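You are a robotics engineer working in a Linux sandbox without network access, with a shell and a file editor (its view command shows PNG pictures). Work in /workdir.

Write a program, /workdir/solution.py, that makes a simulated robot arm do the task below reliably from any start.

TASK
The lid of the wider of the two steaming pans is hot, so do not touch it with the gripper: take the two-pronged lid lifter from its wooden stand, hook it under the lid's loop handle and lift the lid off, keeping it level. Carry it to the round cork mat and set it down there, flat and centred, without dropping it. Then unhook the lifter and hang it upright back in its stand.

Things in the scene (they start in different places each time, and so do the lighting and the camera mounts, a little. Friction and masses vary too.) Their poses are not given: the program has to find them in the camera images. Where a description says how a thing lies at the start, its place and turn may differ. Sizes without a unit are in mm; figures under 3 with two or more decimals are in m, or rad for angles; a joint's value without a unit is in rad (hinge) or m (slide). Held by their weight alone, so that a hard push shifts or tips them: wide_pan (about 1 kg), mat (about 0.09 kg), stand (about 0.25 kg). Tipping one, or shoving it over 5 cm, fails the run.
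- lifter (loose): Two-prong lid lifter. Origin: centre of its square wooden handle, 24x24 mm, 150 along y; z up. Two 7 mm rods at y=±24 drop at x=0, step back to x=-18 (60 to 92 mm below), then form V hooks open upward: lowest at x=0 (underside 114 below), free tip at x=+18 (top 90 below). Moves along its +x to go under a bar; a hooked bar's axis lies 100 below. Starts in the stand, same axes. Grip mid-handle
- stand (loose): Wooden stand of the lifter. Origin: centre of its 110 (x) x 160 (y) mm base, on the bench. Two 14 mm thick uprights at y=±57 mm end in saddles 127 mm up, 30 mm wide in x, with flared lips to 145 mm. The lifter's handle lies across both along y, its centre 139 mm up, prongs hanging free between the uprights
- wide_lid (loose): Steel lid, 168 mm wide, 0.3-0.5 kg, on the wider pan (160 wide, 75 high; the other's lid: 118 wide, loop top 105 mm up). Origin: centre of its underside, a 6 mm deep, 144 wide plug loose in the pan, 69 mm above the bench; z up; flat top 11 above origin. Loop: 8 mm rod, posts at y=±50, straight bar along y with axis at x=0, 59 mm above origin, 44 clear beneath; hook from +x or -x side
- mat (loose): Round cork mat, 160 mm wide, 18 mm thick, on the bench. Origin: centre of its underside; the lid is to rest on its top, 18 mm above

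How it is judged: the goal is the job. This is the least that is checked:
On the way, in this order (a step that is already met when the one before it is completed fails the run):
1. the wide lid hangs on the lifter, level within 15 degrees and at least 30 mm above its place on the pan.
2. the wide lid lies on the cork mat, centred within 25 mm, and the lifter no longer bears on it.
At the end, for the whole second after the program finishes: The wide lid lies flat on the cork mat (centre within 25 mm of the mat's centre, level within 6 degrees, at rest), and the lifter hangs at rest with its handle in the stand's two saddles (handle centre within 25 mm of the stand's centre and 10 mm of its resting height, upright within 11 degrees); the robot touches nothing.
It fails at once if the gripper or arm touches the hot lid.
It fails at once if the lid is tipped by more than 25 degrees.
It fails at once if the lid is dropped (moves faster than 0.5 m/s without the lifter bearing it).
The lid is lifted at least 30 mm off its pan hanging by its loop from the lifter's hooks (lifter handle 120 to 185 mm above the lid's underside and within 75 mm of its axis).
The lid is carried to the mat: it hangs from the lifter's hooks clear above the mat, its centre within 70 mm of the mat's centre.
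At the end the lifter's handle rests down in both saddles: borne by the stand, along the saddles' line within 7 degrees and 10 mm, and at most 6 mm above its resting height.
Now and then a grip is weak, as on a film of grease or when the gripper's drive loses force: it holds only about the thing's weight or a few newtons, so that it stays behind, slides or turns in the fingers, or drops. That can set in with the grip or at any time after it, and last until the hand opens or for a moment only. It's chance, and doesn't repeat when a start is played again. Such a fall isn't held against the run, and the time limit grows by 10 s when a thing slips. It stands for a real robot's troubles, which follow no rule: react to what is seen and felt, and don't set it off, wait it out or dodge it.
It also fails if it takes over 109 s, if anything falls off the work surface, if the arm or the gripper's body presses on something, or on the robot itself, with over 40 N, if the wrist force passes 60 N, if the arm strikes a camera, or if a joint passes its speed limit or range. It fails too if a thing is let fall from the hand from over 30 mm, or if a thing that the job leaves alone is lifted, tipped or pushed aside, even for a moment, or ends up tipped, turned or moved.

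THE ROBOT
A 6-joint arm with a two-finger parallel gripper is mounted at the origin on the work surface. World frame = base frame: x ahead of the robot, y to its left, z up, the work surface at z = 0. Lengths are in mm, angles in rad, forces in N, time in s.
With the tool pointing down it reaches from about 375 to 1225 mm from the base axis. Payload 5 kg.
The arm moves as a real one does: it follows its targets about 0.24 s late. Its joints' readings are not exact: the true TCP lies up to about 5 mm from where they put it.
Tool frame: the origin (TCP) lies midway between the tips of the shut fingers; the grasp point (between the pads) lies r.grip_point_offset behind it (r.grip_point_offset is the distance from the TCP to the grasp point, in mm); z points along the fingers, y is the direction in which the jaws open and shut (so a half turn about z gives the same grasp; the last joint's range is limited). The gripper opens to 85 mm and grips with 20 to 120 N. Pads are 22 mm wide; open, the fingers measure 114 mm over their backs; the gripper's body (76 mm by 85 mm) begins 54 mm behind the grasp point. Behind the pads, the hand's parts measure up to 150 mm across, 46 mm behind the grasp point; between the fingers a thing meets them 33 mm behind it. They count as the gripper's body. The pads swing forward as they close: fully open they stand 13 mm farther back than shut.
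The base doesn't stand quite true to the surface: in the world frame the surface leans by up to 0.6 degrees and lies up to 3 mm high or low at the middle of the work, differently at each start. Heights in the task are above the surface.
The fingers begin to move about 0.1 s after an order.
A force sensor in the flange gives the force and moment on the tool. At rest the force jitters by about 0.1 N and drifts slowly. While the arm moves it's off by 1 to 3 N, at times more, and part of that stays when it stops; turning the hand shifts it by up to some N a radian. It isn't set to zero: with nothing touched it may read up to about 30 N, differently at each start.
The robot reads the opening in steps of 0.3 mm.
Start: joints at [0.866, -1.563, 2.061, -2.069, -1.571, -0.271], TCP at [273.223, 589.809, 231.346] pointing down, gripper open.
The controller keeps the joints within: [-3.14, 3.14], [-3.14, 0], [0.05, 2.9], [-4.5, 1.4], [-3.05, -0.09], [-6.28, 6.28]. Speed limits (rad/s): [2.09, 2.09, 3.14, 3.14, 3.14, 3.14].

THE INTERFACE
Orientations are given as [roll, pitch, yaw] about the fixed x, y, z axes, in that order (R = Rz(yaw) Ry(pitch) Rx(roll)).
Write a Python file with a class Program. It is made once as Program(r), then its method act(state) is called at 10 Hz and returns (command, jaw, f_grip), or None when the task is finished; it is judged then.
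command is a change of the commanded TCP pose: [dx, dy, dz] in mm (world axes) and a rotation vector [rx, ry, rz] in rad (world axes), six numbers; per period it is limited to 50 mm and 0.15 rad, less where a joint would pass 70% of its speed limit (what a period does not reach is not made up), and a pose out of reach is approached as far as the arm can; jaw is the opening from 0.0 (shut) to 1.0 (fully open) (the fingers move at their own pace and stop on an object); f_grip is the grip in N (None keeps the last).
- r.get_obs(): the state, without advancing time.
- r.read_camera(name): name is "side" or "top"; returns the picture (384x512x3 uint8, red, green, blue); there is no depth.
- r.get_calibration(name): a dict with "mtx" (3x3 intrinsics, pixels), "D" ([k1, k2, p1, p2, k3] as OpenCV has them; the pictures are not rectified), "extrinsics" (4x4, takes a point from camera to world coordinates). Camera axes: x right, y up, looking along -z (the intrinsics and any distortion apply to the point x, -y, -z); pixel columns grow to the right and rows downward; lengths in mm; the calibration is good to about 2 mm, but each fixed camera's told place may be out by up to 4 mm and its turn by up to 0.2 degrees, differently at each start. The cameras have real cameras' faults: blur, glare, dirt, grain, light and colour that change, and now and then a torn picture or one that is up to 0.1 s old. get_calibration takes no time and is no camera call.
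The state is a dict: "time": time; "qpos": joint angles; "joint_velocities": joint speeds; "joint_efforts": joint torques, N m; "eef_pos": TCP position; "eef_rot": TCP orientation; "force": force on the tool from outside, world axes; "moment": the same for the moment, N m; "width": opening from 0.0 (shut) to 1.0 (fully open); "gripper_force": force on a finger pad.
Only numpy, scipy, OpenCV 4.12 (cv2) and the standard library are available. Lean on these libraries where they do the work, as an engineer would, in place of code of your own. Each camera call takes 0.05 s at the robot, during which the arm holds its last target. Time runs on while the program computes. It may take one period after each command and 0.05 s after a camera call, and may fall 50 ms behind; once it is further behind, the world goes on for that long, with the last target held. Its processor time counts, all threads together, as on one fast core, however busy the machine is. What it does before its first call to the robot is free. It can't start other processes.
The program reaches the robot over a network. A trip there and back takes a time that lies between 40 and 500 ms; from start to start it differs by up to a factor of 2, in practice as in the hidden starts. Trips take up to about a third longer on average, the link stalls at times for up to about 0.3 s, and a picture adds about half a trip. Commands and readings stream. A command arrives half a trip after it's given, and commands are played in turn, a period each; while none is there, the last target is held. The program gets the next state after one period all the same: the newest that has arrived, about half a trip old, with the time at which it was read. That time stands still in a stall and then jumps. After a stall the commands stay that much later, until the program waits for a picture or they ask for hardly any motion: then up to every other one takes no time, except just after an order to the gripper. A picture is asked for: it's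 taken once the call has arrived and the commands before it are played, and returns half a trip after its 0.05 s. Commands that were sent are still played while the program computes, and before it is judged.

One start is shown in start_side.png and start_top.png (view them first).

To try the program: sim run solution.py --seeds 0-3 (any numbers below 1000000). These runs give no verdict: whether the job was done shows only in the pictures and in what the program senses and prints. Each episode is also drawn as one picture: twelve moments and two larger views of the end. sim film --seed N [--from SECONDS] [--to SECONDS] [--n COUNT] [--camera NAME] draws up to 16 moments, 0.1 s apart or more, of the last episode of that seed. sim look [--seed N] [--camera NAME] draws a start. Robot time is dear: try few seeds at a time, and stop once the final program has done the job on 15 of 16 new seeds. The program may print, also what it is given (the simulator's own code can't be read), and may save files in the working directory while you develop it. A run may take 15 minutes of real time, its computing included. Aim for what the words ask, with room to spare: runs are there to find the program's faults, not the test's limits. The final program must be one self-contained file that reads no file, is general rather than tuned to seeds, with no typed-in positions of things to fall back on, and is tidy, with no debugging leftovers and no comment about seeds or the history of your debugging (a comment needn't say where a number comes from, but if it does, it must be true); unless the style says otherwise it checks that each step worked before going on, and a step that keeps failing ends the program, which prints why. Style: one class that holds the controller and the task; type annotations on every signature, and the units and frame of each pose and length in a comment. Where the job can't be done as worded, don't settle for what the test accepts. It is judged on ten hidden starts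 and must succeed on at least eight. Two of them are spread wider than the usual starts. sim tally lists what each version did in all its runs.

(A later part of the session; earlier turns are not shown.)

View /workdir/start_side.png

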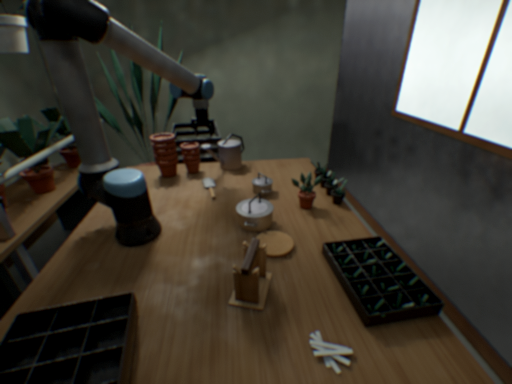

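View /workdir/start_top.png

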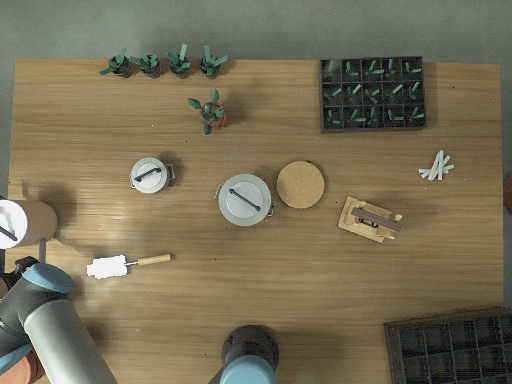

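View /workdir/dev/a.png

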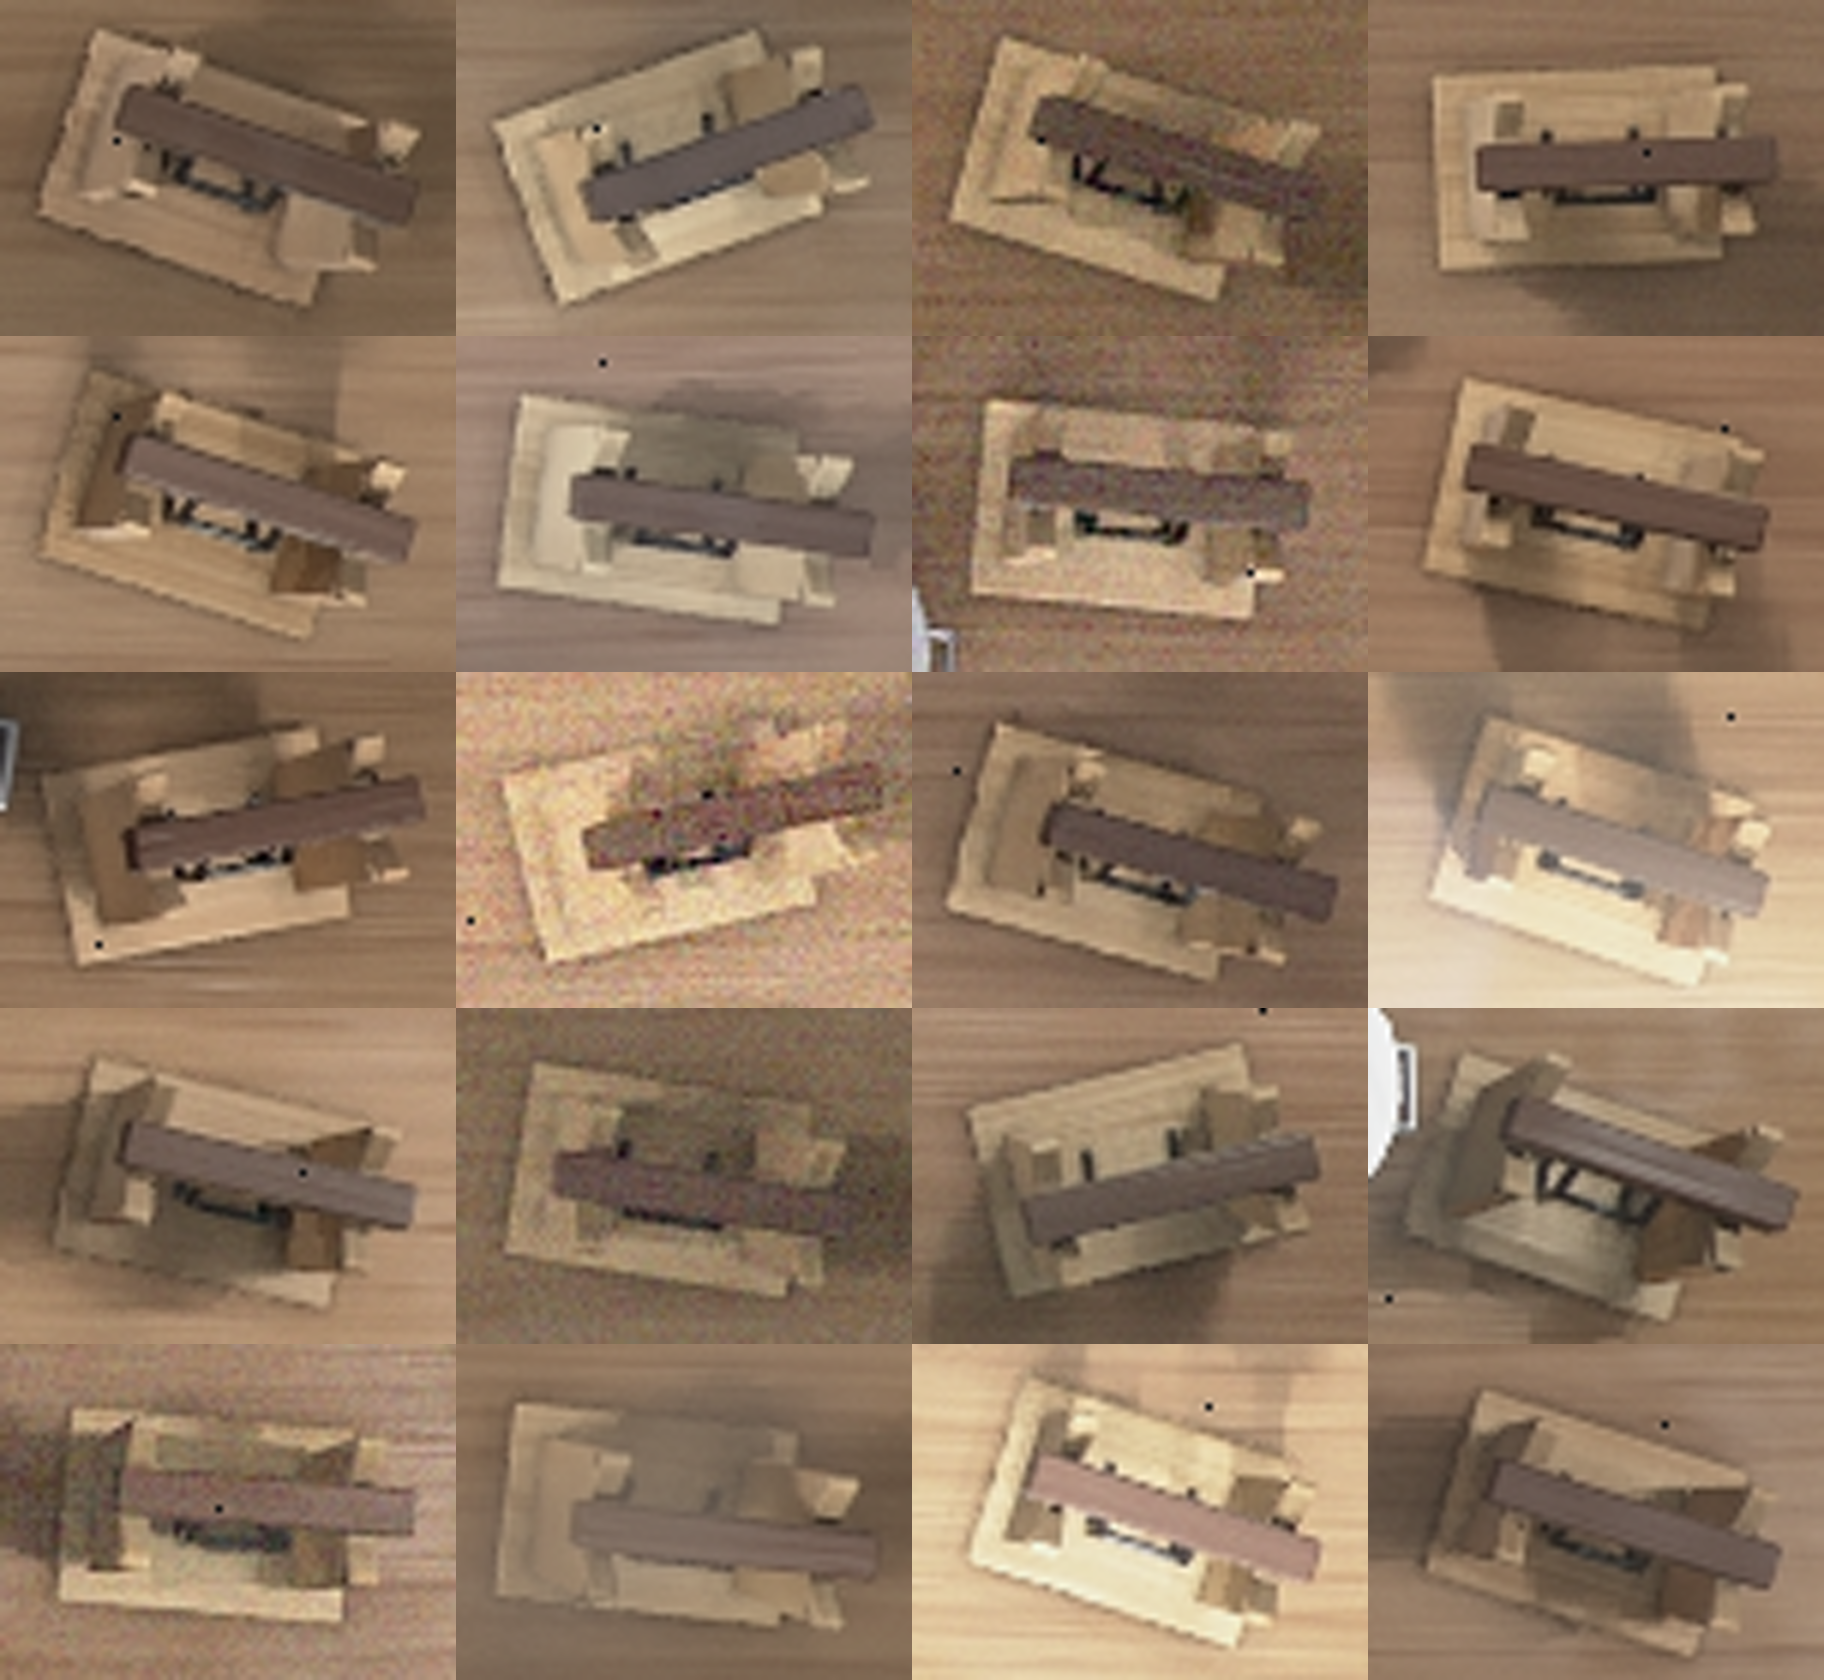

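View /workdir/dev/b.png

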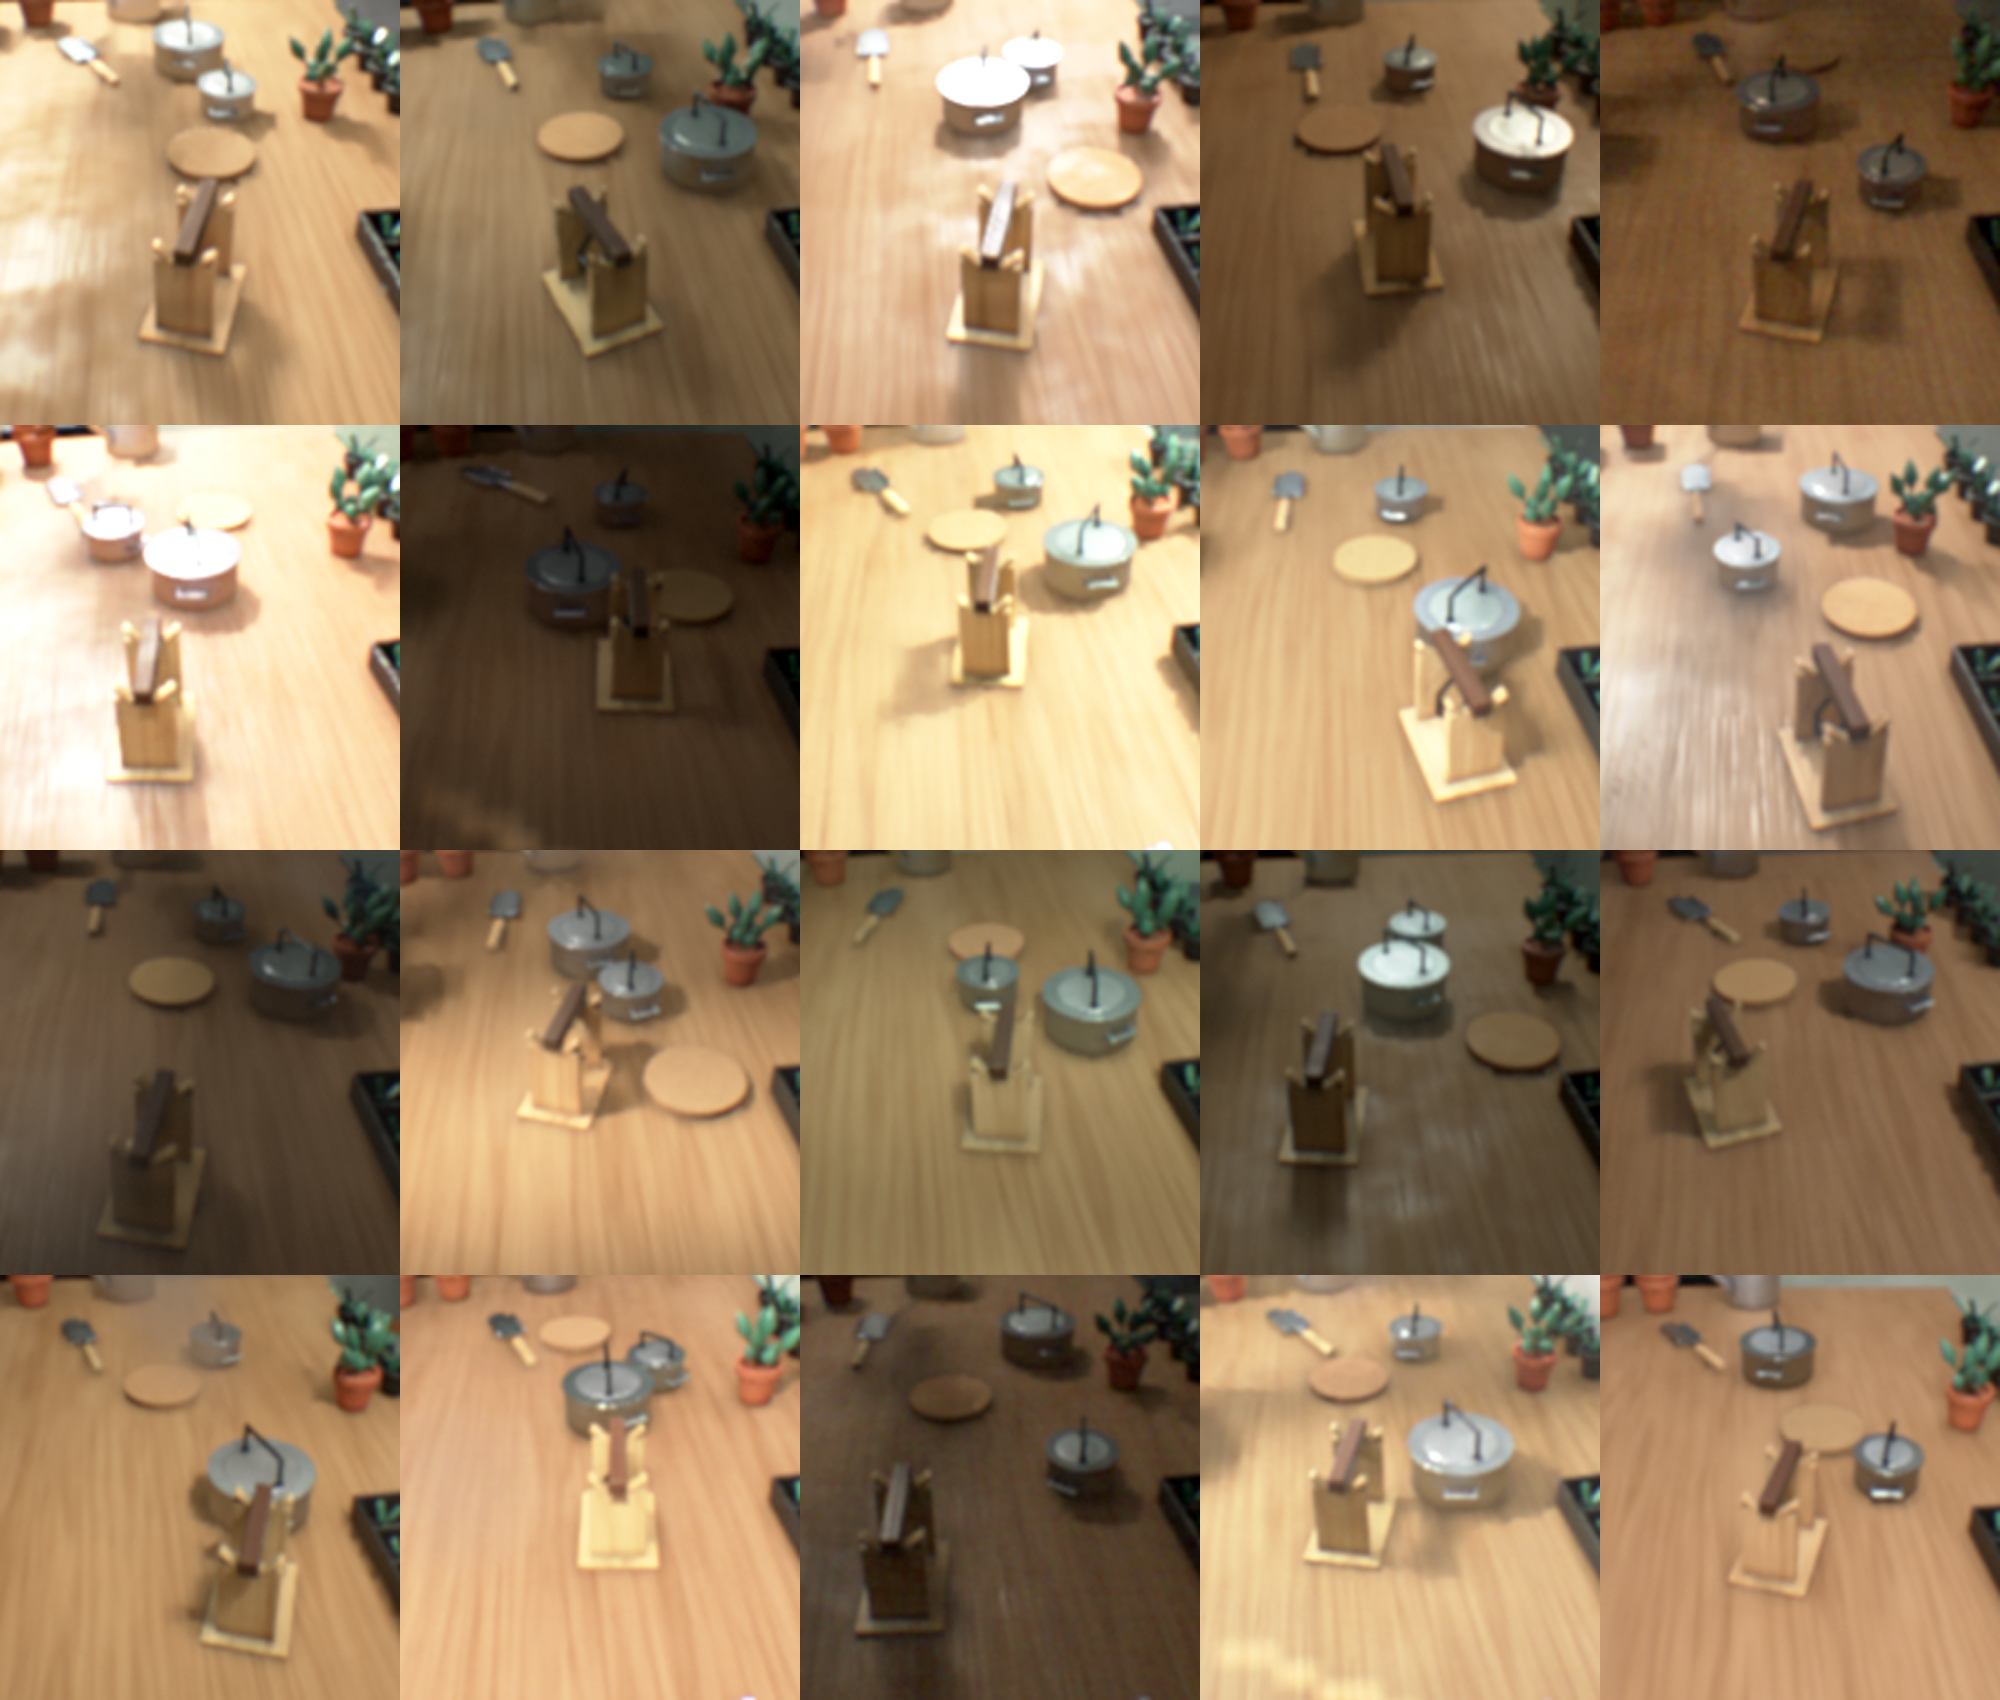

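```bash
cd /workdir; cat > dev/vis0.py <<'E'
import numpy as np, cv2, pickle, time
from scipy import optimize, ndimage
from scipy.spatial.transform import Rotation
cv2.setNumThreads(1)
class V:
    def __init__(s,cal): s.cal=cal
    def project(s,name,pts):
        c=s.cal[name]; T=c['extrinsics']
        p=((pts-T[:3,3])@T[:3,:3])*[1,-1,-1]
        x,y=p[...,0]/p[...,2],p[...,1]/p[...,2]
        k1,k2,p1,p2,k3=c['D']; r2=x*x+y*y
        g=1+r2*(k1+r2*(k2+r2*k3)); K=c['mtx']
        return np.stack([K[0,0]*(x*g+2*p1*x*y+p2*(r2+2*x*x))+K[0,2],K[1,1]*(y*g+p1*(r2+2*y*y)+2*p2*x*y)+K[1,2]],-1)
def feats(img):
    med=cv2.medianBlur(img,3)
    img=np.where(np.abs(img.astype(int)-med).max(2,keepdims=True)>70,med,img)
    l=np.log(cv2.GaussianBlur(img.astype(np.float32),(0,0),0.6)+15)
    return np.dstack([l.mean(2),l[...,0]-l[...,1],l[...,1]-l[...,2]])
if __name__=='__main__':
    rows=[]
    for s in (0,6,9,11,13,17,32,37):
        f=feats(cv2.imread(f'dev/looks/top_{s}.png')[...,::-1].copy())[90:270,80:420]
        f=f-np.median(f,(0,1))
        rows.append(np.hstack([f[...,0]*150,f[...,1]*600,f[...,2]*600])+128)
    cv2.imwrite('dev/a.png',cv2.resize(np.clip(np.vstack(rows),0,255).astype(np.uint8),None,fx=1.3,fy=1.3))
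E
python3 dev/vis0.py
```

View /workdir/dev/a.png

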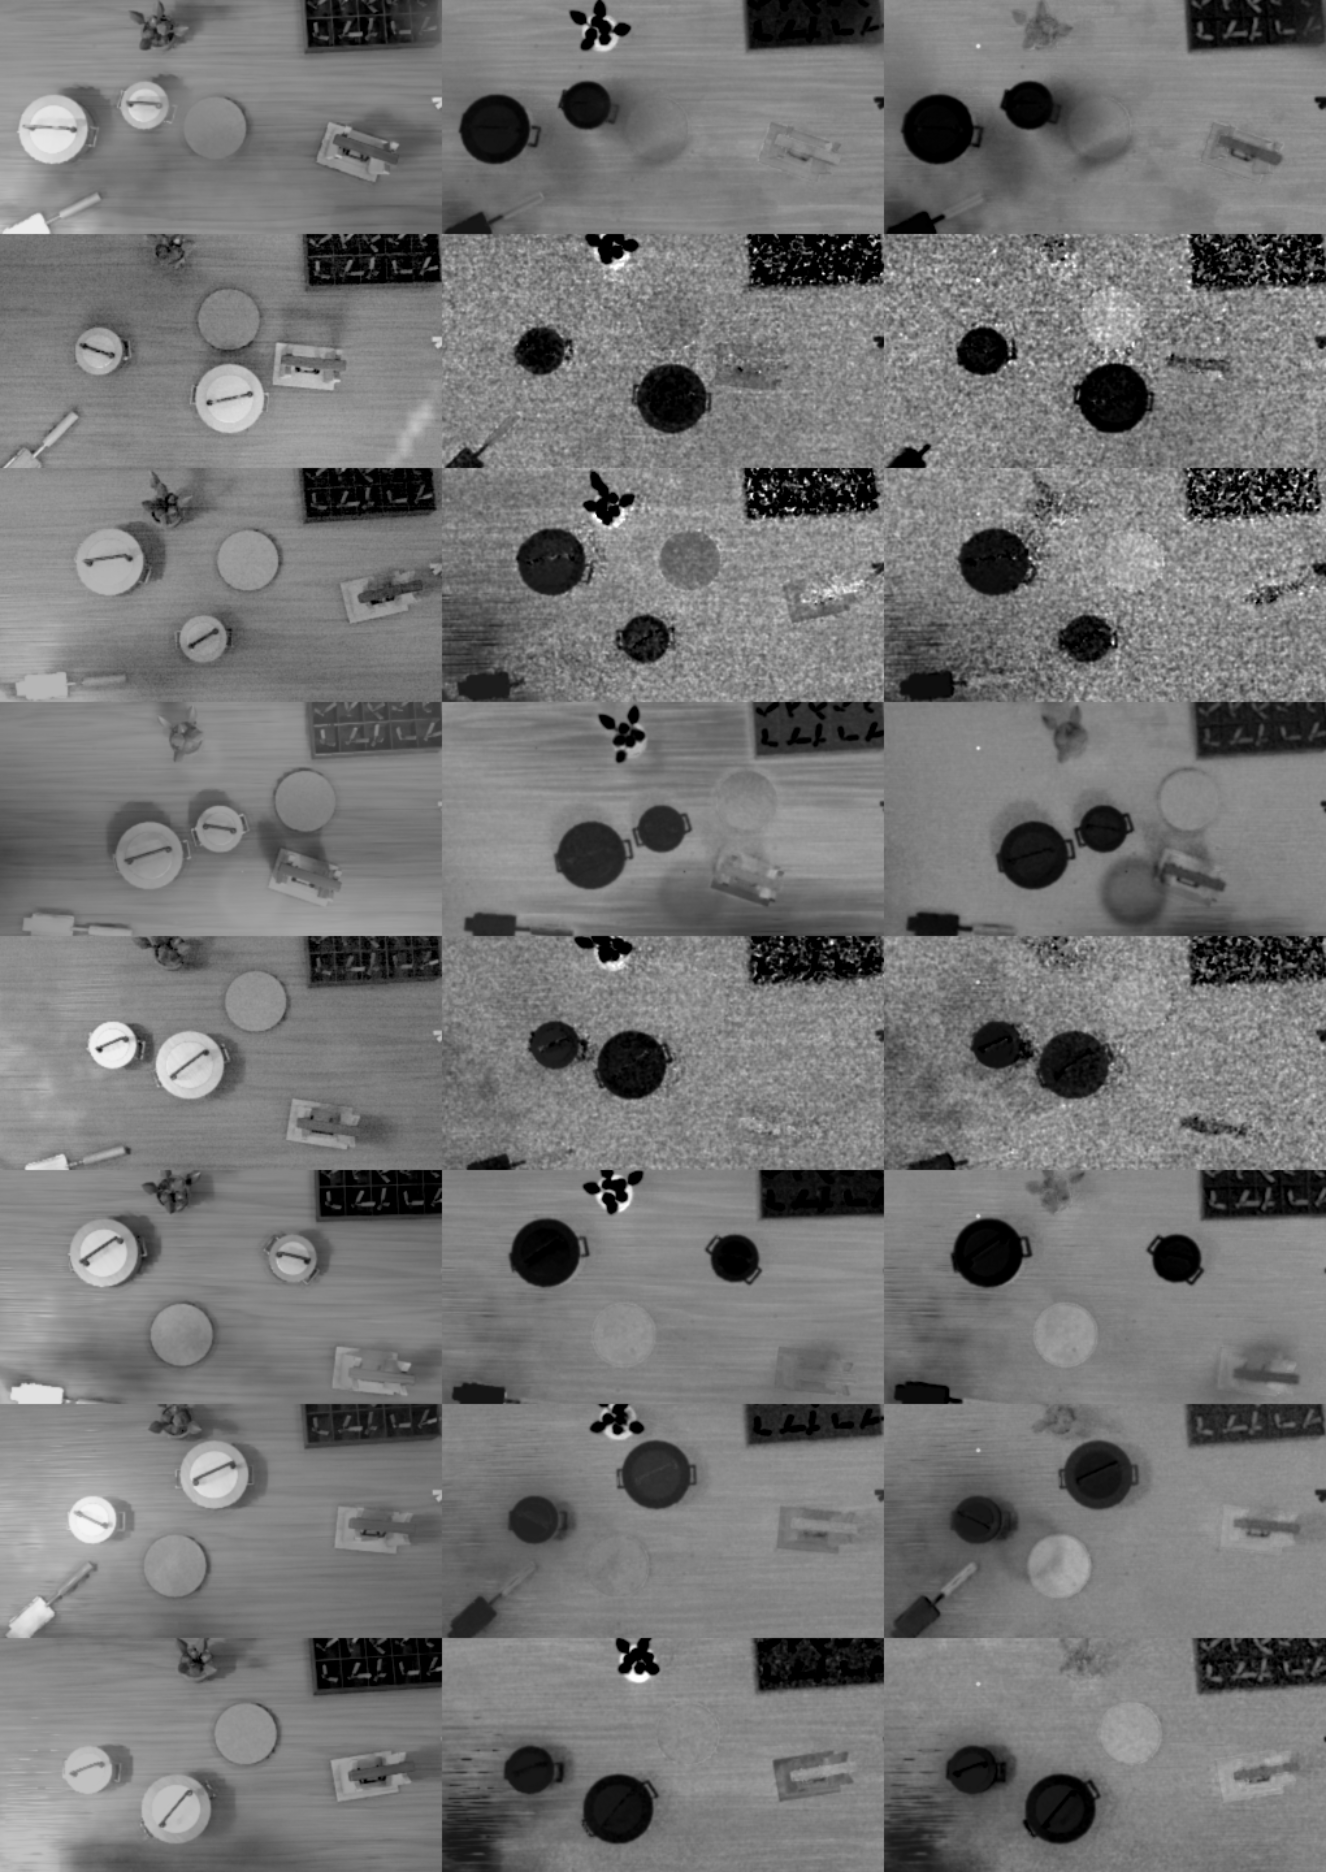

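```bash
cd /workdir; cat > dev/vis1.py <<'E'
import numpy as np, cv2, pickle, time, sys
from scipy import optimize, ndimage
from scipy.spatial.transform import Rotation
cv2.setNumThreads(1)
CELL=3.0
class V:
    def __init__(s,cal):
        s.cal=cal
        s.grid=np.stack(np.meshgrid(np.arange(150,1100,CELL),np.arange(-750,750,CELL),indexing='ij'),-1)
        rr=np.linalg.norm(s.grid,axis=-1); s.reach=(rr>330)&(rr<1225)
    def project(s,name,pts):
        c=s.cal[name]; T=c['extrinsics']
        p=((pts-T[:3,3])@T[:3,:3])*[1,-1,-1]
        x,y=p[...,0]/p[...,2],p[...,1]/p[...,2]
        k1,k2,p1,p2,k3=c['D']; r2=x*x+y*y
        g=1+r2*(k1+r2*(k2+r2*k3)); K=c['mtx']
        return np.stack([K[0,0]*(x*g+2*p1*x*y+p2*(r2+2*x*x))+K[0,2],K[1,1]*(y*g+p1*(r2+2*y*y)+2*p2*x*y)+K[1,2]],-1)
    def feats(s,img):
        med=cv2.medianBlur(img,3)
        img=np.where(np.abs(img.astype(int)-med).max(2,keepdims=True)>70,med,img)
        r,g,b=cv2.split(np.log(cv2.GaussianBlur(img.astype(np.float32),(0,0),0.6)+15))
        return np.dstack([(r+g+b)/3,r-b,r+b-2*g])
    def sample(s,F,pts,name='top'):
        uv=s.project(name,pts).astype(np.float32)
        return cv2.remap(F,uv.reshape(-1,uv.shape[-2],2),None,cv2.INTER_LINEAR,borderMode=cv2.BORDER_REPLICATE).reshape(*pts.shape[:-1],-1)
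    def plan(s,F,z):
        return s.sample(F,np.dstack([s.grid,np.full(s.grid.shape[:2],z)]))
    def peaks(s,score,n):
        score=np.where(s.reach,score,-np.inf)
        i,j=np.nonzero((score==ndimage.maximum_filter(score,15))&s.reach)
        o=np.argsort(-score[i,j])[:n]
        return list(zip(i[o],j[o]))
    def climb(s,f,x0,step):
        r=optimize.minimize(lambda x:-f(x),x0,method='Nelder-Mead',options=dict(initial_simplex=np.vstack([x0,x0+np.diag(step)]),xatol=0.05,fatol=1e-4,maxfev=150))
        return r.x,-r.fun
    def disc(s,F,R,z,ev):
        a=np.linspace(0,2*np.pi,72,endpoint=False); u=np.c_[np.cos(a),np.sin(a)]
        P=s.plan(F,z); m=int(R/CELL)+3; H,W=P.shape[:2]
        P=cv2.copyMakeBorder(cv2.blur(P,(2,2)),m,m,m,m,cv2.BORDER_REPLICATE)
        def sh(o):
            i,j=np.rint(o/CELL).astype(int)+m
            return P[i:i+H:2,j:j+W:2]
        sc=sum(ev(sum(sh(v*(R-4))-sh(v*(R+4)) for v in g)/3) for g in u.reshape(24,3,2))/24
        sc=cv2.resize(sc,(W,H))
        def f(c):
            p=np.stack([np.c_[c+u*(R+d),np.full(72,z)] for d in(-3,3)])
            v=s.sample(F,p); return ev((v[0]-v[1]).reshape(24,3,3).mean(1)).mean()
        return sorted([s.climb(f,s.grid[k],[3,3]) for k in s.peaks(sc,4)],key=lambda t:-t[1])
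    def place(s,pose,pts):
        c,n=np.cos(pose[2]),np.sin(pose[2])
        return pts@np.array([[c,n,0],[-n,c,0],[0,0,1]])+[pose[0],pose[1],0]
    def bar(s,F,c,z=69):
        y=np.linspace(-45,45,19)
        m=np.stack([np.c_[np.full(19,x),y,np.full(19,z+59)] for x in(-9,0,9)])
        def f(p):
            v=s.sample(F,s.place([c[0]+p[0]*np.cos(p[1]/50),c[1]+p[0]*np.sin(p[1]/50),p[1]/50],m))[...,0]
            return ((v[0]+v[2])/2-v[1]).mean()
        p=max(([0,a*50] for a in np.radians(np.arange(-90,90,3))),key=f)
        p,q=s.climb(f,np.array(p),[2,2]); return p[0],p[1]/50,q
    def edges(s,F,pose,hx,hy,z0,z1,nx,ny):
        """inside-minus-outside along the outline of a box, one row per stretch"""
        eye=s.place([0,0,-pose[2]],s.cal['top']['extrinsics'][:3,3]-[pose[0],pose[1],0])
        out=[]
        for ax,h,w,n in((0,hx,hy,ny),(1,hy,hx,nx)):
            for sg in(-1,1):
                p=np.zeros((2,n*5,3)); p[:,:,1-ax]=np.linspace(-w+3,w-3,n*5)
                p[0,:,ax]=sg*(h-3);p[1,:,ax]=sg*(h+3);p[...,2]=z0 if sg*eye[ax]>h else z1
                out.append(p)
        v=s.sample(F,s.place(pose,np.concatenate(out,1)))
        return (v[0]-v[1]).reshape(-1,5,3).mean(1)
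    def handle(s,F):
        W=np.float32([-1,0,2])
        P=s.plan(F,145)@W
        k=np.arange(-27,28)*CELL; X,Y=np.meshgrid(k,k,indexing='ij')
        yaws=np.radians(np.arange(-90,90,6)); S=[]
        for a in yaws:
            x=X*np.cos(a)+Y*np.sin(a); y=np.abs(-X*np.sin(a)+Y*np.cos(a))<72
            core=(y&(np.abs(x)<10)).astype(np.float32); core/=core.sum()
            r=cv2.filter2D(P,-1,core)
            d=25/CELL*np.array([np.cos(a),np.sin(a)]); d=np.rint(d).astype(int)
            S.append(r-np.maximum(np.roll(r,d,(0,1)),np.roll(r,-d,(0,1))))
        S=np.array(S); res=[]
        for k in s.peaks(S.max(0),8):
            def f(p):
                d=s.edges(F,[p[0],p[1],p[2]/75],12,75,127,151,1,6)@W
                e=d/(np.abs(d)+0.25)
                return (e[:12].mean()+e[12:].mean()*0.5)/1.5
            p,q=s.climb(f,np.r_[s.grid[k],yaws[S[:,k[0],k[1]].argmax()]*75],[3,6,3])
            def g(p):
                d=s.edges(F,[p[0],p[1],p[2]/75],55,80,0,10,3,4)[:,0]
                return np.tanh(d/0.1).mean()
            b,w=s.climb(g,p,[2,2,2])
            res.append((p/[1,1,75],q,w,b/[1,1,75]))
        return sorted(res,key=lambda t:-(t[1]+t[2]/2))
if __name__=='__main__':
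    d=pickle.load(open('dev/g0.pkl','rb')); v=V({c:d[c+'_cal'] for c in('top','side')}); ims=[]
    np.set_printoptions(precision=2,suppress=True)
    for s in range(int(sys.argv[1]),int(sys.argv[2])):
        im=cv2.imread(f'dev/looks/top_{s}.png'); t=time.time(); F=v.feats(im[...,::-1].copy())
        L=v.disc(F,84,77,lambda d:-d[...,1]/(np.abs(d[...,1])+0.15))
        def ev(d):
            m=np.hypot(d[...,0],0.5*d[...,1]); return m/(m+0.08)
        M=v.disc(F,80,18,ev); b=v.bar(F,L[0][0]); H=v.handle(F)
        warm=[float(np.median(v.sample(F,v.place([*m[0],0],np.c_[np.random.uniform(-45,45,(50,2)),np.full(50,18)]))[:,1])) for m in M]
        print(s,'%.2fs'%(time.time()-t),'lid',L[0][0],np.array([l[1] for l in L[:2]]),'bar',np.array(b),'mat',np.array([l[1] for l in M]),np.array(warm),'H',H[0][0],np.array([h[1:3] for h in H[:2]]).ravel(),H[0][3]-H[0][0])
E
python3 dev/vis1.py 0 40
```

```text
0 0.54s lid [545.55 400.74] [0.57 0.21] bar [-0.71  0.02  0.43] mat [0.58 0.54 0.53 0.53] [ 0.   -0.01 -0.   -0.03] H [ 490.3  -342.42   -0.34] [0.48 0.89 0.43 0.25] [-2.46 -0.2   0.01]
1 0.50s lid [695.6 -40.9] [0.62 0.28] bar [0.28 0.23 0.47] mat [0.73 0.65 0.56 0.56] [ 0.37 -0.06 -0.07 -0.07] H [ 483.29 -331.6     0.35] [0.55 0.84 0.46 0.32] [-1.38  1.53 -0.01]
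2 0.52s lid [522.37 137.  ] [0.63 0.26] bar [-0.41 -0.19  0.86] mat [0.73 0.68 0.64 0.63] [ 0.47 -0.02 -0.   -0.02] H [ 487.86 -336.35   -0.31] [0.55 0.79 0.55 0.27] [-1.8   2.3  -0.01]
3 0.52s lid [736.64 -59.49] [0.6  0.27] bar [-1.79  0.27  0.67] mat [0.68 0.67 0.65 0.61] [-0.01 -0.   -0.02 -0.01] H [ 934.51 -406.35    0.15] [0.5  0.52 0.37 0.58] [-0.01  1.47  0.04]
4 0.50s lid [462.76 116.68] [0.58 0.27] bar [ 1.01 -0.27  0.69] mat [0.65 0.65 0.62 0.59] [-0.01  0.    0.01  0.01] H [ 712.57 -312.67    0.02] [0.45 0.14 0.4  0.19] [ 3.32  2.66 -0.04]
5 0.50s lid [517.07  29.91] [0.6  0.21] bar [-0.4   0.08  0.69] mat [0.74 0.58 0.58 0.55] [ 0.29 -0.09 -0.1  -0.09] H [ 422.59 -324.32   -0.16] [0.49 0.68 0.39 0.32] [-2.4   4.14  0.01]
6 0.50s lid [457.27 -28.69] [0.63 0.36] bar [-0.41  0.21  0.6 ] mat [0.67 0.66 0.63 0.62] [ 0.03 -0.03 -0.07 -0.03] H [ 538.38 -221.51   -0.12] [0.55 0.82 0.46 0.49] [-0.51  0.25  0.01]
7 0.50s lid [664.63 -38.31] [0.61 0.27] bar [-0.7  -0.55  0.75] mat [0.72 0.64 0.61 0.61] [ 0.44  0.    0.01 -0.01] H [ 461.84 -211.48   -0.22] [0.62 0.79 0.47 0.33] [-0.03 -4.89  0.  ]
8 0.50s lid [ 613.86 -146.56] [0.63 0.27] bar [ 0.12 -0.75  0.83] mat [0.79 0.63 0.63 0.59] [ 0.44  0.02 -0.01 -0.  ] H [ 558.23 -355.23    0.16] [0.51 0.79 0.55 0.69] [-0.41  1.19  0.04]
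9 0.54s lid [631.78 263.69] [0.59 0.3 ] bar [-0.73  0.18  0.46] mat [0.69 0.67 0.64 0.63] [-0.03  0.01  0.01  0.  ] H [ 547.94 -398.44    0.22] [0.51 0.35 0.38 0.52] [-2.92  4.23 -0.  ]
10 0.52s lid [730.44  39.27] [0.63 0.29] bar [-2.89  0.41  0.56] mat [0.66 0.63 0.62 0.61] [-0.03 -0.03  0.44 -0.05] H [ 452.31 -381.49   -0.28] [0.51 0.77 0.47 0.33] [ 2.08 -2.31 -0.  ]
11 0.52s lid [484.83 166.22] [0.54 0.22] bar [1.23 0.29 0.38] mat [0.59 0.48 0.46 0.43] [0.36 0.   0.01 0.03] H [ 434.01 -212.55   -0.31] [0.36 0.39 0.22 0.3 ] [-1.08  8.   -0.03]
12 0.50s lid [673.29 -64.35] [0.63 0.27] bar [-0.72 -0.21  0.71] mat [0.75 0.68 0.67 0.67] [ 0.47 -0.01 -0.03 -0.02] H [ 865.15 -492.95   -1.53] [0.68 0.72 0.45 0.6 ] [ 4.69  4.98 -0.03]
13 0.51s lid [543.89  67.1 ] [0.58 0.25] bar [-1.67  0.64  0.7 ] mat [0.71 0.54 0.52 0.51] [ 0.41 -0.01  0.01  0.  ] H [ 392.78 -255.59   -0.16] [0.51 0.82 0.43 0.39] [ 2.95 -2.45 -0.  ]
14 0.52s lid [712.35  23.13] [0.52 0.28] bar [-2.66  0.65  0.51] mat [0.73 0.71 0.68 0.67] [ 0.4  -0.01 -0.02 -0.01] H [ 942.77 -342.25    0.02] [0.57 0.63 0.44 0.46] [-1.57  2.96 -0.04]
15 0.53s lid [ 614.09 -207.58] [0.54 0.27] bar [-0.76  0.3   0.68] mat [0.68 0.68 0.68 0.67] [ 0.01  0.01  0.01 -0.  ] H [ 923.6  -357.03    0.02] [0.56 0.49 0.4  0.45] [ 0.94  8.19 -0.02]
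16 0.53s lid [509.27  13.96] [0.61 0.31] bar [-1.04 -0.01  0.79] mat [0.64 0.63 0.6  0.6 ] [ 0.01  0.03  0.44 -0.04] H [867.93 319.08  -0.02] [0.46 0.32 0.4  0.42] [-4.28  1.79 -0.  ]
17 0.53s lid [658.87 278.89] [0.6  0.26] bar [-2.24  0.61  0.71] mat [0.75 0.62 0.6  0.59] [ 0.43 -0.01 -0.01 -0.01] H [307.62 660.59   0.8 ] [0.41 0.38 0.34 0.51] [ 3.19 -4.84  0.  ]
18 0.54s lid [ 623.91 -171.93] [0.58 0.28] bar [-1.51  0.26  0.46] mat [0.64 0.61 0.6  0.59] [-0.    0.01  0.01 -0.01] H [ 444.74 -247.2    -0.33] [0.53 0.66 0.46 0.43] [-1.64 -7.28  0.01]
19 0.52s lid [470.36 304.33] [0.6  0.28] bar [-1.28  0.11  0.67] mat [0.62 0.6  0.58 0.57] [0.01 0.01 0.   0.  ] H [ 847.52 -492.32   -1.44] [0.42 0.24 0.33 0.31] [ 5.86 -2.78 -0.  ]
20 0.56s lid [569.53 172.56] [0.56 0.26] bar [-1.79 -0.09  0.66] mat [0.66 0.66 0.65 0.63] [-0.13 -0.1  -0.11  0.32] H [ 744.74 -424.07    0.  ] [0.54 0.04 0.31 0.33] [ 0.18  0.87 -0.09]
21 0.55s lid [537.2  377.31] [0.54 0.28] bar [-1.15 -0.33  0.33] mat [0.74 0.64 0.61 0.6 ] [ 0.45 -0.01 -0.01 -0.01] H [ 566.33 -224.44   -0.28] [0.65 0.82 0.38 0.37] [0.38 0.77 0.01]
22 0.50s lid [615.26 261.73] [0.61 0.27] bar [-1.92 -0.01  0.63] mat [0.75 0.65 0.65 0.63] [ 0.44 -0.02 -0.02 -0.03] H [ 504.88 -275.35    0.1 ] [0.59 0.95 0.41 0.52] [ 2.18 -5.75  0.02]
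23 0.52s lid [520.98 287.28] [0.61 0.29] bar [-2.17  0.44  0.77] mat [0.76 0.74 0.74 0.69] [0.02 0.01 0.02 0.01] H [ 928.04 -347.47    0.  ] [0.67 0.46 0.45 0.82] [1.66 0.26 0.  ]
24 0.51s lid [467.24 -14.79] [0.61 0.27] bar [ 0.35 -0.97  0.83] mat [0.65 0.65 0.63 0.62] [0.06 0.07 0.08 0.06] H [ 367.74 -246.52   -0.02] [0.63 0.87 0.49 0.36] [ 2.62  0.8  -0.  ]
25 0.53s lid [ 640.74 -175.22] [0.47 0.28] bar [-2.17  0.07  0.61] mat [0.69 0.65 0.64 0.61] [0.   0.   0.01 0.01] H [ 946.47 -359.26    0.09] [0.52 0.55 0.5  0.57] [-0.51 -6.2  -0.02]
26 0.49s lid [601.76 313.17] [0.62 0.28] bar [-2.54  0.88  0.56] mat [0.62 0.6  0.6  0.59] [-0.12 -0.13  0.29 -0.12] H [ 405.91 -246.41    0.13] [0.58 0.67 0.41 0.32] [ 4.53 -2.93  0.01]
27 0.50s lid [653.08 186.8 ] [0.64 0.28] bar [-2.3  -0.1   0.67] mat [0.66 0.64 0.63 0.61] [-0.01 -0.    0.45  0.01] H [ 930.61 -359.44    0.05] [0.68 0.12 0.45 0.55] [ 2.61 -0.36  0.  ]
28 0.50s lid [585.65 112.11] [0.57 0.29] bar [-1.53 -0.12  0.78] mat [0.64 0.62 0.61 0.57] [0.02 0.02 0.02 0.02] H [ 493.32 -278.84   -0.36] [0.49 0.6  0.53 0.38] [ 1.57 -5.33  0.03]
29 0.52s lid [ 625.98 -142.39] [0.64 0.29] bar [-1.48  0.07  0.67] mat [0.74 0.66 0.64 0.63] [0.6  0.12 0.1  0.11] H [ 947.83 -464.26    0.11] [0.52 0.29 0.45 0.41] [2.5  0.07 0.02]
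30 0.51s lid [417.31 166.77] [0.62 0.26] bar [ 1.42 -0.    0.75] mat [0.76 0.69 0.67 0.66] [ 0.42 -0.02 -0.02 -0.02] H [ 813.83 -380.67   -1.37] [0.45 0.41 0.36 0.49] [ 1.15 13.53 -0.18]
31 0.53s lid [561.38  12.53] [0.57 0.25] bar [-1.38  0.97  0.6 ] mat [0.79 0.67 0.66 0.65] [ 0.43 -0.03 -0.03 -0.02] H [ 441.86 -407.49   -0.04] [0.53 0.73 0.57 0.58] [-4.08 -3.17  0.01]
32 0.52s lid [686.98   7.56] [0.54 0.19] bar [-1.67  0.42  0.6 ] mat [0.69 0.46 0.46 0.44] [0.37 0.03 0.02 0.02] H [ 554.25 -365.13   -0.12] [0.32 0.41 0.33 0.37] [ 2.8  10.4   0.01]
33 0.52s lid [ 701.86 -128.68] [0.6  0.27] bar [-1.59  0.53  0.56] mat [0.66 0.59 0.59 0.58] [ 0.   -0.01  0.01  0.01] H [332.78 663.77   0.79] [0.56 0.23 0.46 0.24] [-2.17 -1.34 -0.07]
34 0.54s lid [ 609.12 -186.05] [0.58 0.28] bar [-1.73 -0.16  0.78] mat [0.75 0.75 0.75 0.71] [0.15 0.16 0.14 0.14] H [ 777.39 -502.55   -1.54] [0.57 0.62 0.57 0.55] [-2.99  1.05  0.  ]
35 0.53s lid [643.49 224.26] [0.57 0.25] bar [-0.21  0.17  0.51] mat [0.79 0.62 0.58 0.58] [ 0.44 -0.03 -0.01 -0.01] H [ 377.85 -292.89    0.33] [0.64 0.79 0.41 0.22] [-0.06  4.65 -0.01]
36 0.53s lid [539.26 227.  ] [0.57 0.26] bar [-0.95 -0.32  0.59] mat [0.65 0.58 0.57 0.54] [ 0.38  0.01  0.01 -0.03] H [ 460.74 -185.8    -0.08] [0.57 0.76 0.43 0.29] [3.87 3.99 0.  ]
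37 0.55s lid [442.57 100.44] [0.56 0.22] bar [-0.27  0.88  0.57] mat [0.73 0.63 0.59 0.58] [ 0.41 -0.03 -0.02 -0.02] H [ 526.29 -378.7     0.14] [0.47 0.85 0.42 0.32] [-3.15  2.77  0.01]
38 0.54s lid [ 630.04 -191.5 ] [0.59 0.28] bar [-1.88  0.11  0.75] mat [0.75 0.73 0.73 0.73] [-0.02 -0.01 -0.02 -0.03] H [ 881.51 -525.35   -1.52] [0.65 0.75 0.66 0.66] [ 0.52  2.25 -0.04]
39 0.54s lid [671.57  -5.89] [0.46 0.28] bar [-1.62  0.45  0.7 ] mat [0.75 0.61 0.6  0.48] [ 0.38 -0.09 -0.08 -0.07] H [ 852.6  -485.43   -1.47] [0.36 0.79 0.41 0.59] [-5.26  5.8  -0.06]
```

```bash
cd /workdir; python3 - <<'E'
s=open('dev/vis1.py').read().split("if __name__")[0]
s=s.replace("def peaks(s,score,n):","def peaks(s,score,n):\n        score=score*s.gate")
s+='''
import os
class Program(V):
    def __init__(s,r):
        V.__init__(s,{c:r.get_calibration(c) for c in('top','side')}); s.r=r; s.log=[]; s.pics=[]; s.jaw=1.; s.tag=''; s.g=s.task(); s.pos=None
    def act(s,st):
        s.st=st
        if s.pos is None: s.pos=st['eef_pos'].copy(); s.rot=Rotation.from_euler('xyz',st['eef_rot'])
        s.log.append(dict(st,cmd=s.pos.copy(),tag=s.tag))
        c=next(s.g,None)
        if c is None:
            k=0
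            while os.path.exists(f'/workdir/dev/e{k}.pkl'):k+=1
            pickle.dump(dict(cal=s.cal,log=s.log,pics=s.pics,info=s.info),open(f'/workdir/dev/e{k}.pkl','wb')); return None
        return c,s.jaw,100.
    def wait(s,n):
        for _ in range(n): yield np.zeros(6)
    def move(s,p,yaw,v=350,a=700):
        R=Rotation.from_euler('xyz',[np.pi,0,yaw+np.pi/2]); d=np.r_[np.array(p)-s.pos,(R*s.rot.inv()).as_rotvec()]
        L=max(np.linalg.norm(d[:3]),np.linalg.norm(d[3:])*300); n=int(np.ceil(10*max(1.57*L/v,np.sqrt(4.93*L/a),0.1)))
        for w in np.diff(-np.cos(np.linspace(0,np.pi,n+1))/2):
            s.pos=s.pos+d[:3]*w; yield d*w
        s.rot=R
    def snap(s,tag,cams=('top','side')):
        yield from s.wait(8)
        s.pics.append(dict(tag=tag,st=s.st,**{c:s.r.read_camera(c) for c in cams})); s.tag=tag
    def task(s):
        fr=[s.r.read_camera('top') for _ in range(3)]; s.pics.append(dict(tag='start',st=s.st,top=fr[0],frames=fr,side=s.r.read_camera('side')))
        F=s.feats(np.median(fr,0).astype(np.uint8)); s.gate=1
        L=s.disc(F,84,77,lambda d:-d[...,1]/(np.abs(d[...,1])+0.15))[0][0]; off,ly,_=s.bar(F,L)
        P=s.plan(F,18)[...,1]; grey=np.median(s.sample(F,s.place([*L,0],np.c_[np.random.uniform(-45,45,(50,2)),np.full(50,80)]))[:,1])
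        s.gate=cv2.blur((P-grey)/(np.median(P)-grey),(40,40))>0.65
        def ev(d):
            m=np.hypot(d[...,0],0.5*d[...,1]); return m/(m+0.08)
        M=s.disc(F,80,18,ev)[0][0]; H=s.handle(F)[0]; print(L,off,ly,M,H); s.info=(L,off,ly,M,H); H=H[0]; hy=H[2]; D=23.7
        s.jaw=0.7; u=np.array([np.cos(ly),np.sin(ly)])
        yield from s.move([*s.pos[:2],320],1.137-np.pi/2)
        yield from s.move([*H[:2],240],hy,500,900); yield from s.snap('above')
        yield from s.move([*H[:2],139-D],hy,150); yield from s.snap('pregrip')
        s.jaw=0; yield from s.wait(5); yield from s.snap('grip')
        yield from s.move([*H[:2],300-D],hy,150); yield from s.snap('lifted')
        yield from s.move([*(L-45*u),300-D],ly); yield from s.snap('overlid')
        yield from s.move([*(L-45*u),204-D],ly,100); yield from s.snap('down')
        yield from s.move([*L,204-D],ly,50); yield from s.snap('in')
        yield from s.move([*L,245-D],ly,20); yield from s.snap('up1')
        yield from s.move([*L,290-D],ly,80); yield from s.snap('up2')
        yield from s.move([*M,290-D],ly,200,400); yield from s.snap('overmat')
        yield from s.move([*M,195-D],ly,100); yield from s.snap('nearmat')
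        yield from s.move([*M,153-D],ly,25); yield from s.snap('set')
        yield from s.move([*(M-45*u),153-D],ly,50); yield from s.snap('out')
        yield from s.move([*(M-45*u),300-D],ly,150)
        yield from s.move([*H[:2],300-D],hy)
        yield from s.move([*H[:2],165-D],hy,150); yield from s.snap('prehang')
        yield from s.move([*H[:2],140-D],hy,25); yield from s.snap('hang')
        s.jaw=0.7; yield from s.wait(8)
        yield from s.move([*H[:2],260],hy,150); yield from s.snap('end')
'''
open('dev/exp1.py','w').write(s)
E
sim run dev/exp1.py --seeds 1; ls pics dev
```

```text
seed 1: ran (57.6 s, 0.57 s of it while the program computed)
  peaks (forces smoothed over 0.04 s; joint_speed as a share of its limit): {'wrist_N': 6.68, 'joint_speed': 0.6}
  printed:
    [697.10134935 -30.94665813] 0.5048427581787109 0.22312059773321594 [487.61172295  91.06626034] (array([ 4.76557884e+02, -3.23806482e+02,  3.29045232e-01]), np.float64(0.5695410370826721), np.float64(0.8934842348098755), array([ 4.74957416e+02, -3.21667317e+02,  3.17099415e-01]))
seed 1 drawn, picture: /workdir/pics/film_2_1.png
1 run
dev:
a.png
b.png
e0.pkl
exp1.py
g0.pkl
grab.py
looks
m0.png
m1.png
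vis0.py
vis1.py

pics:
film_2_1.png
look_1.png
look_2.png
look_3.png
look_4.png
look_5.png
look_6.png
look_7.png
look_8.png
```

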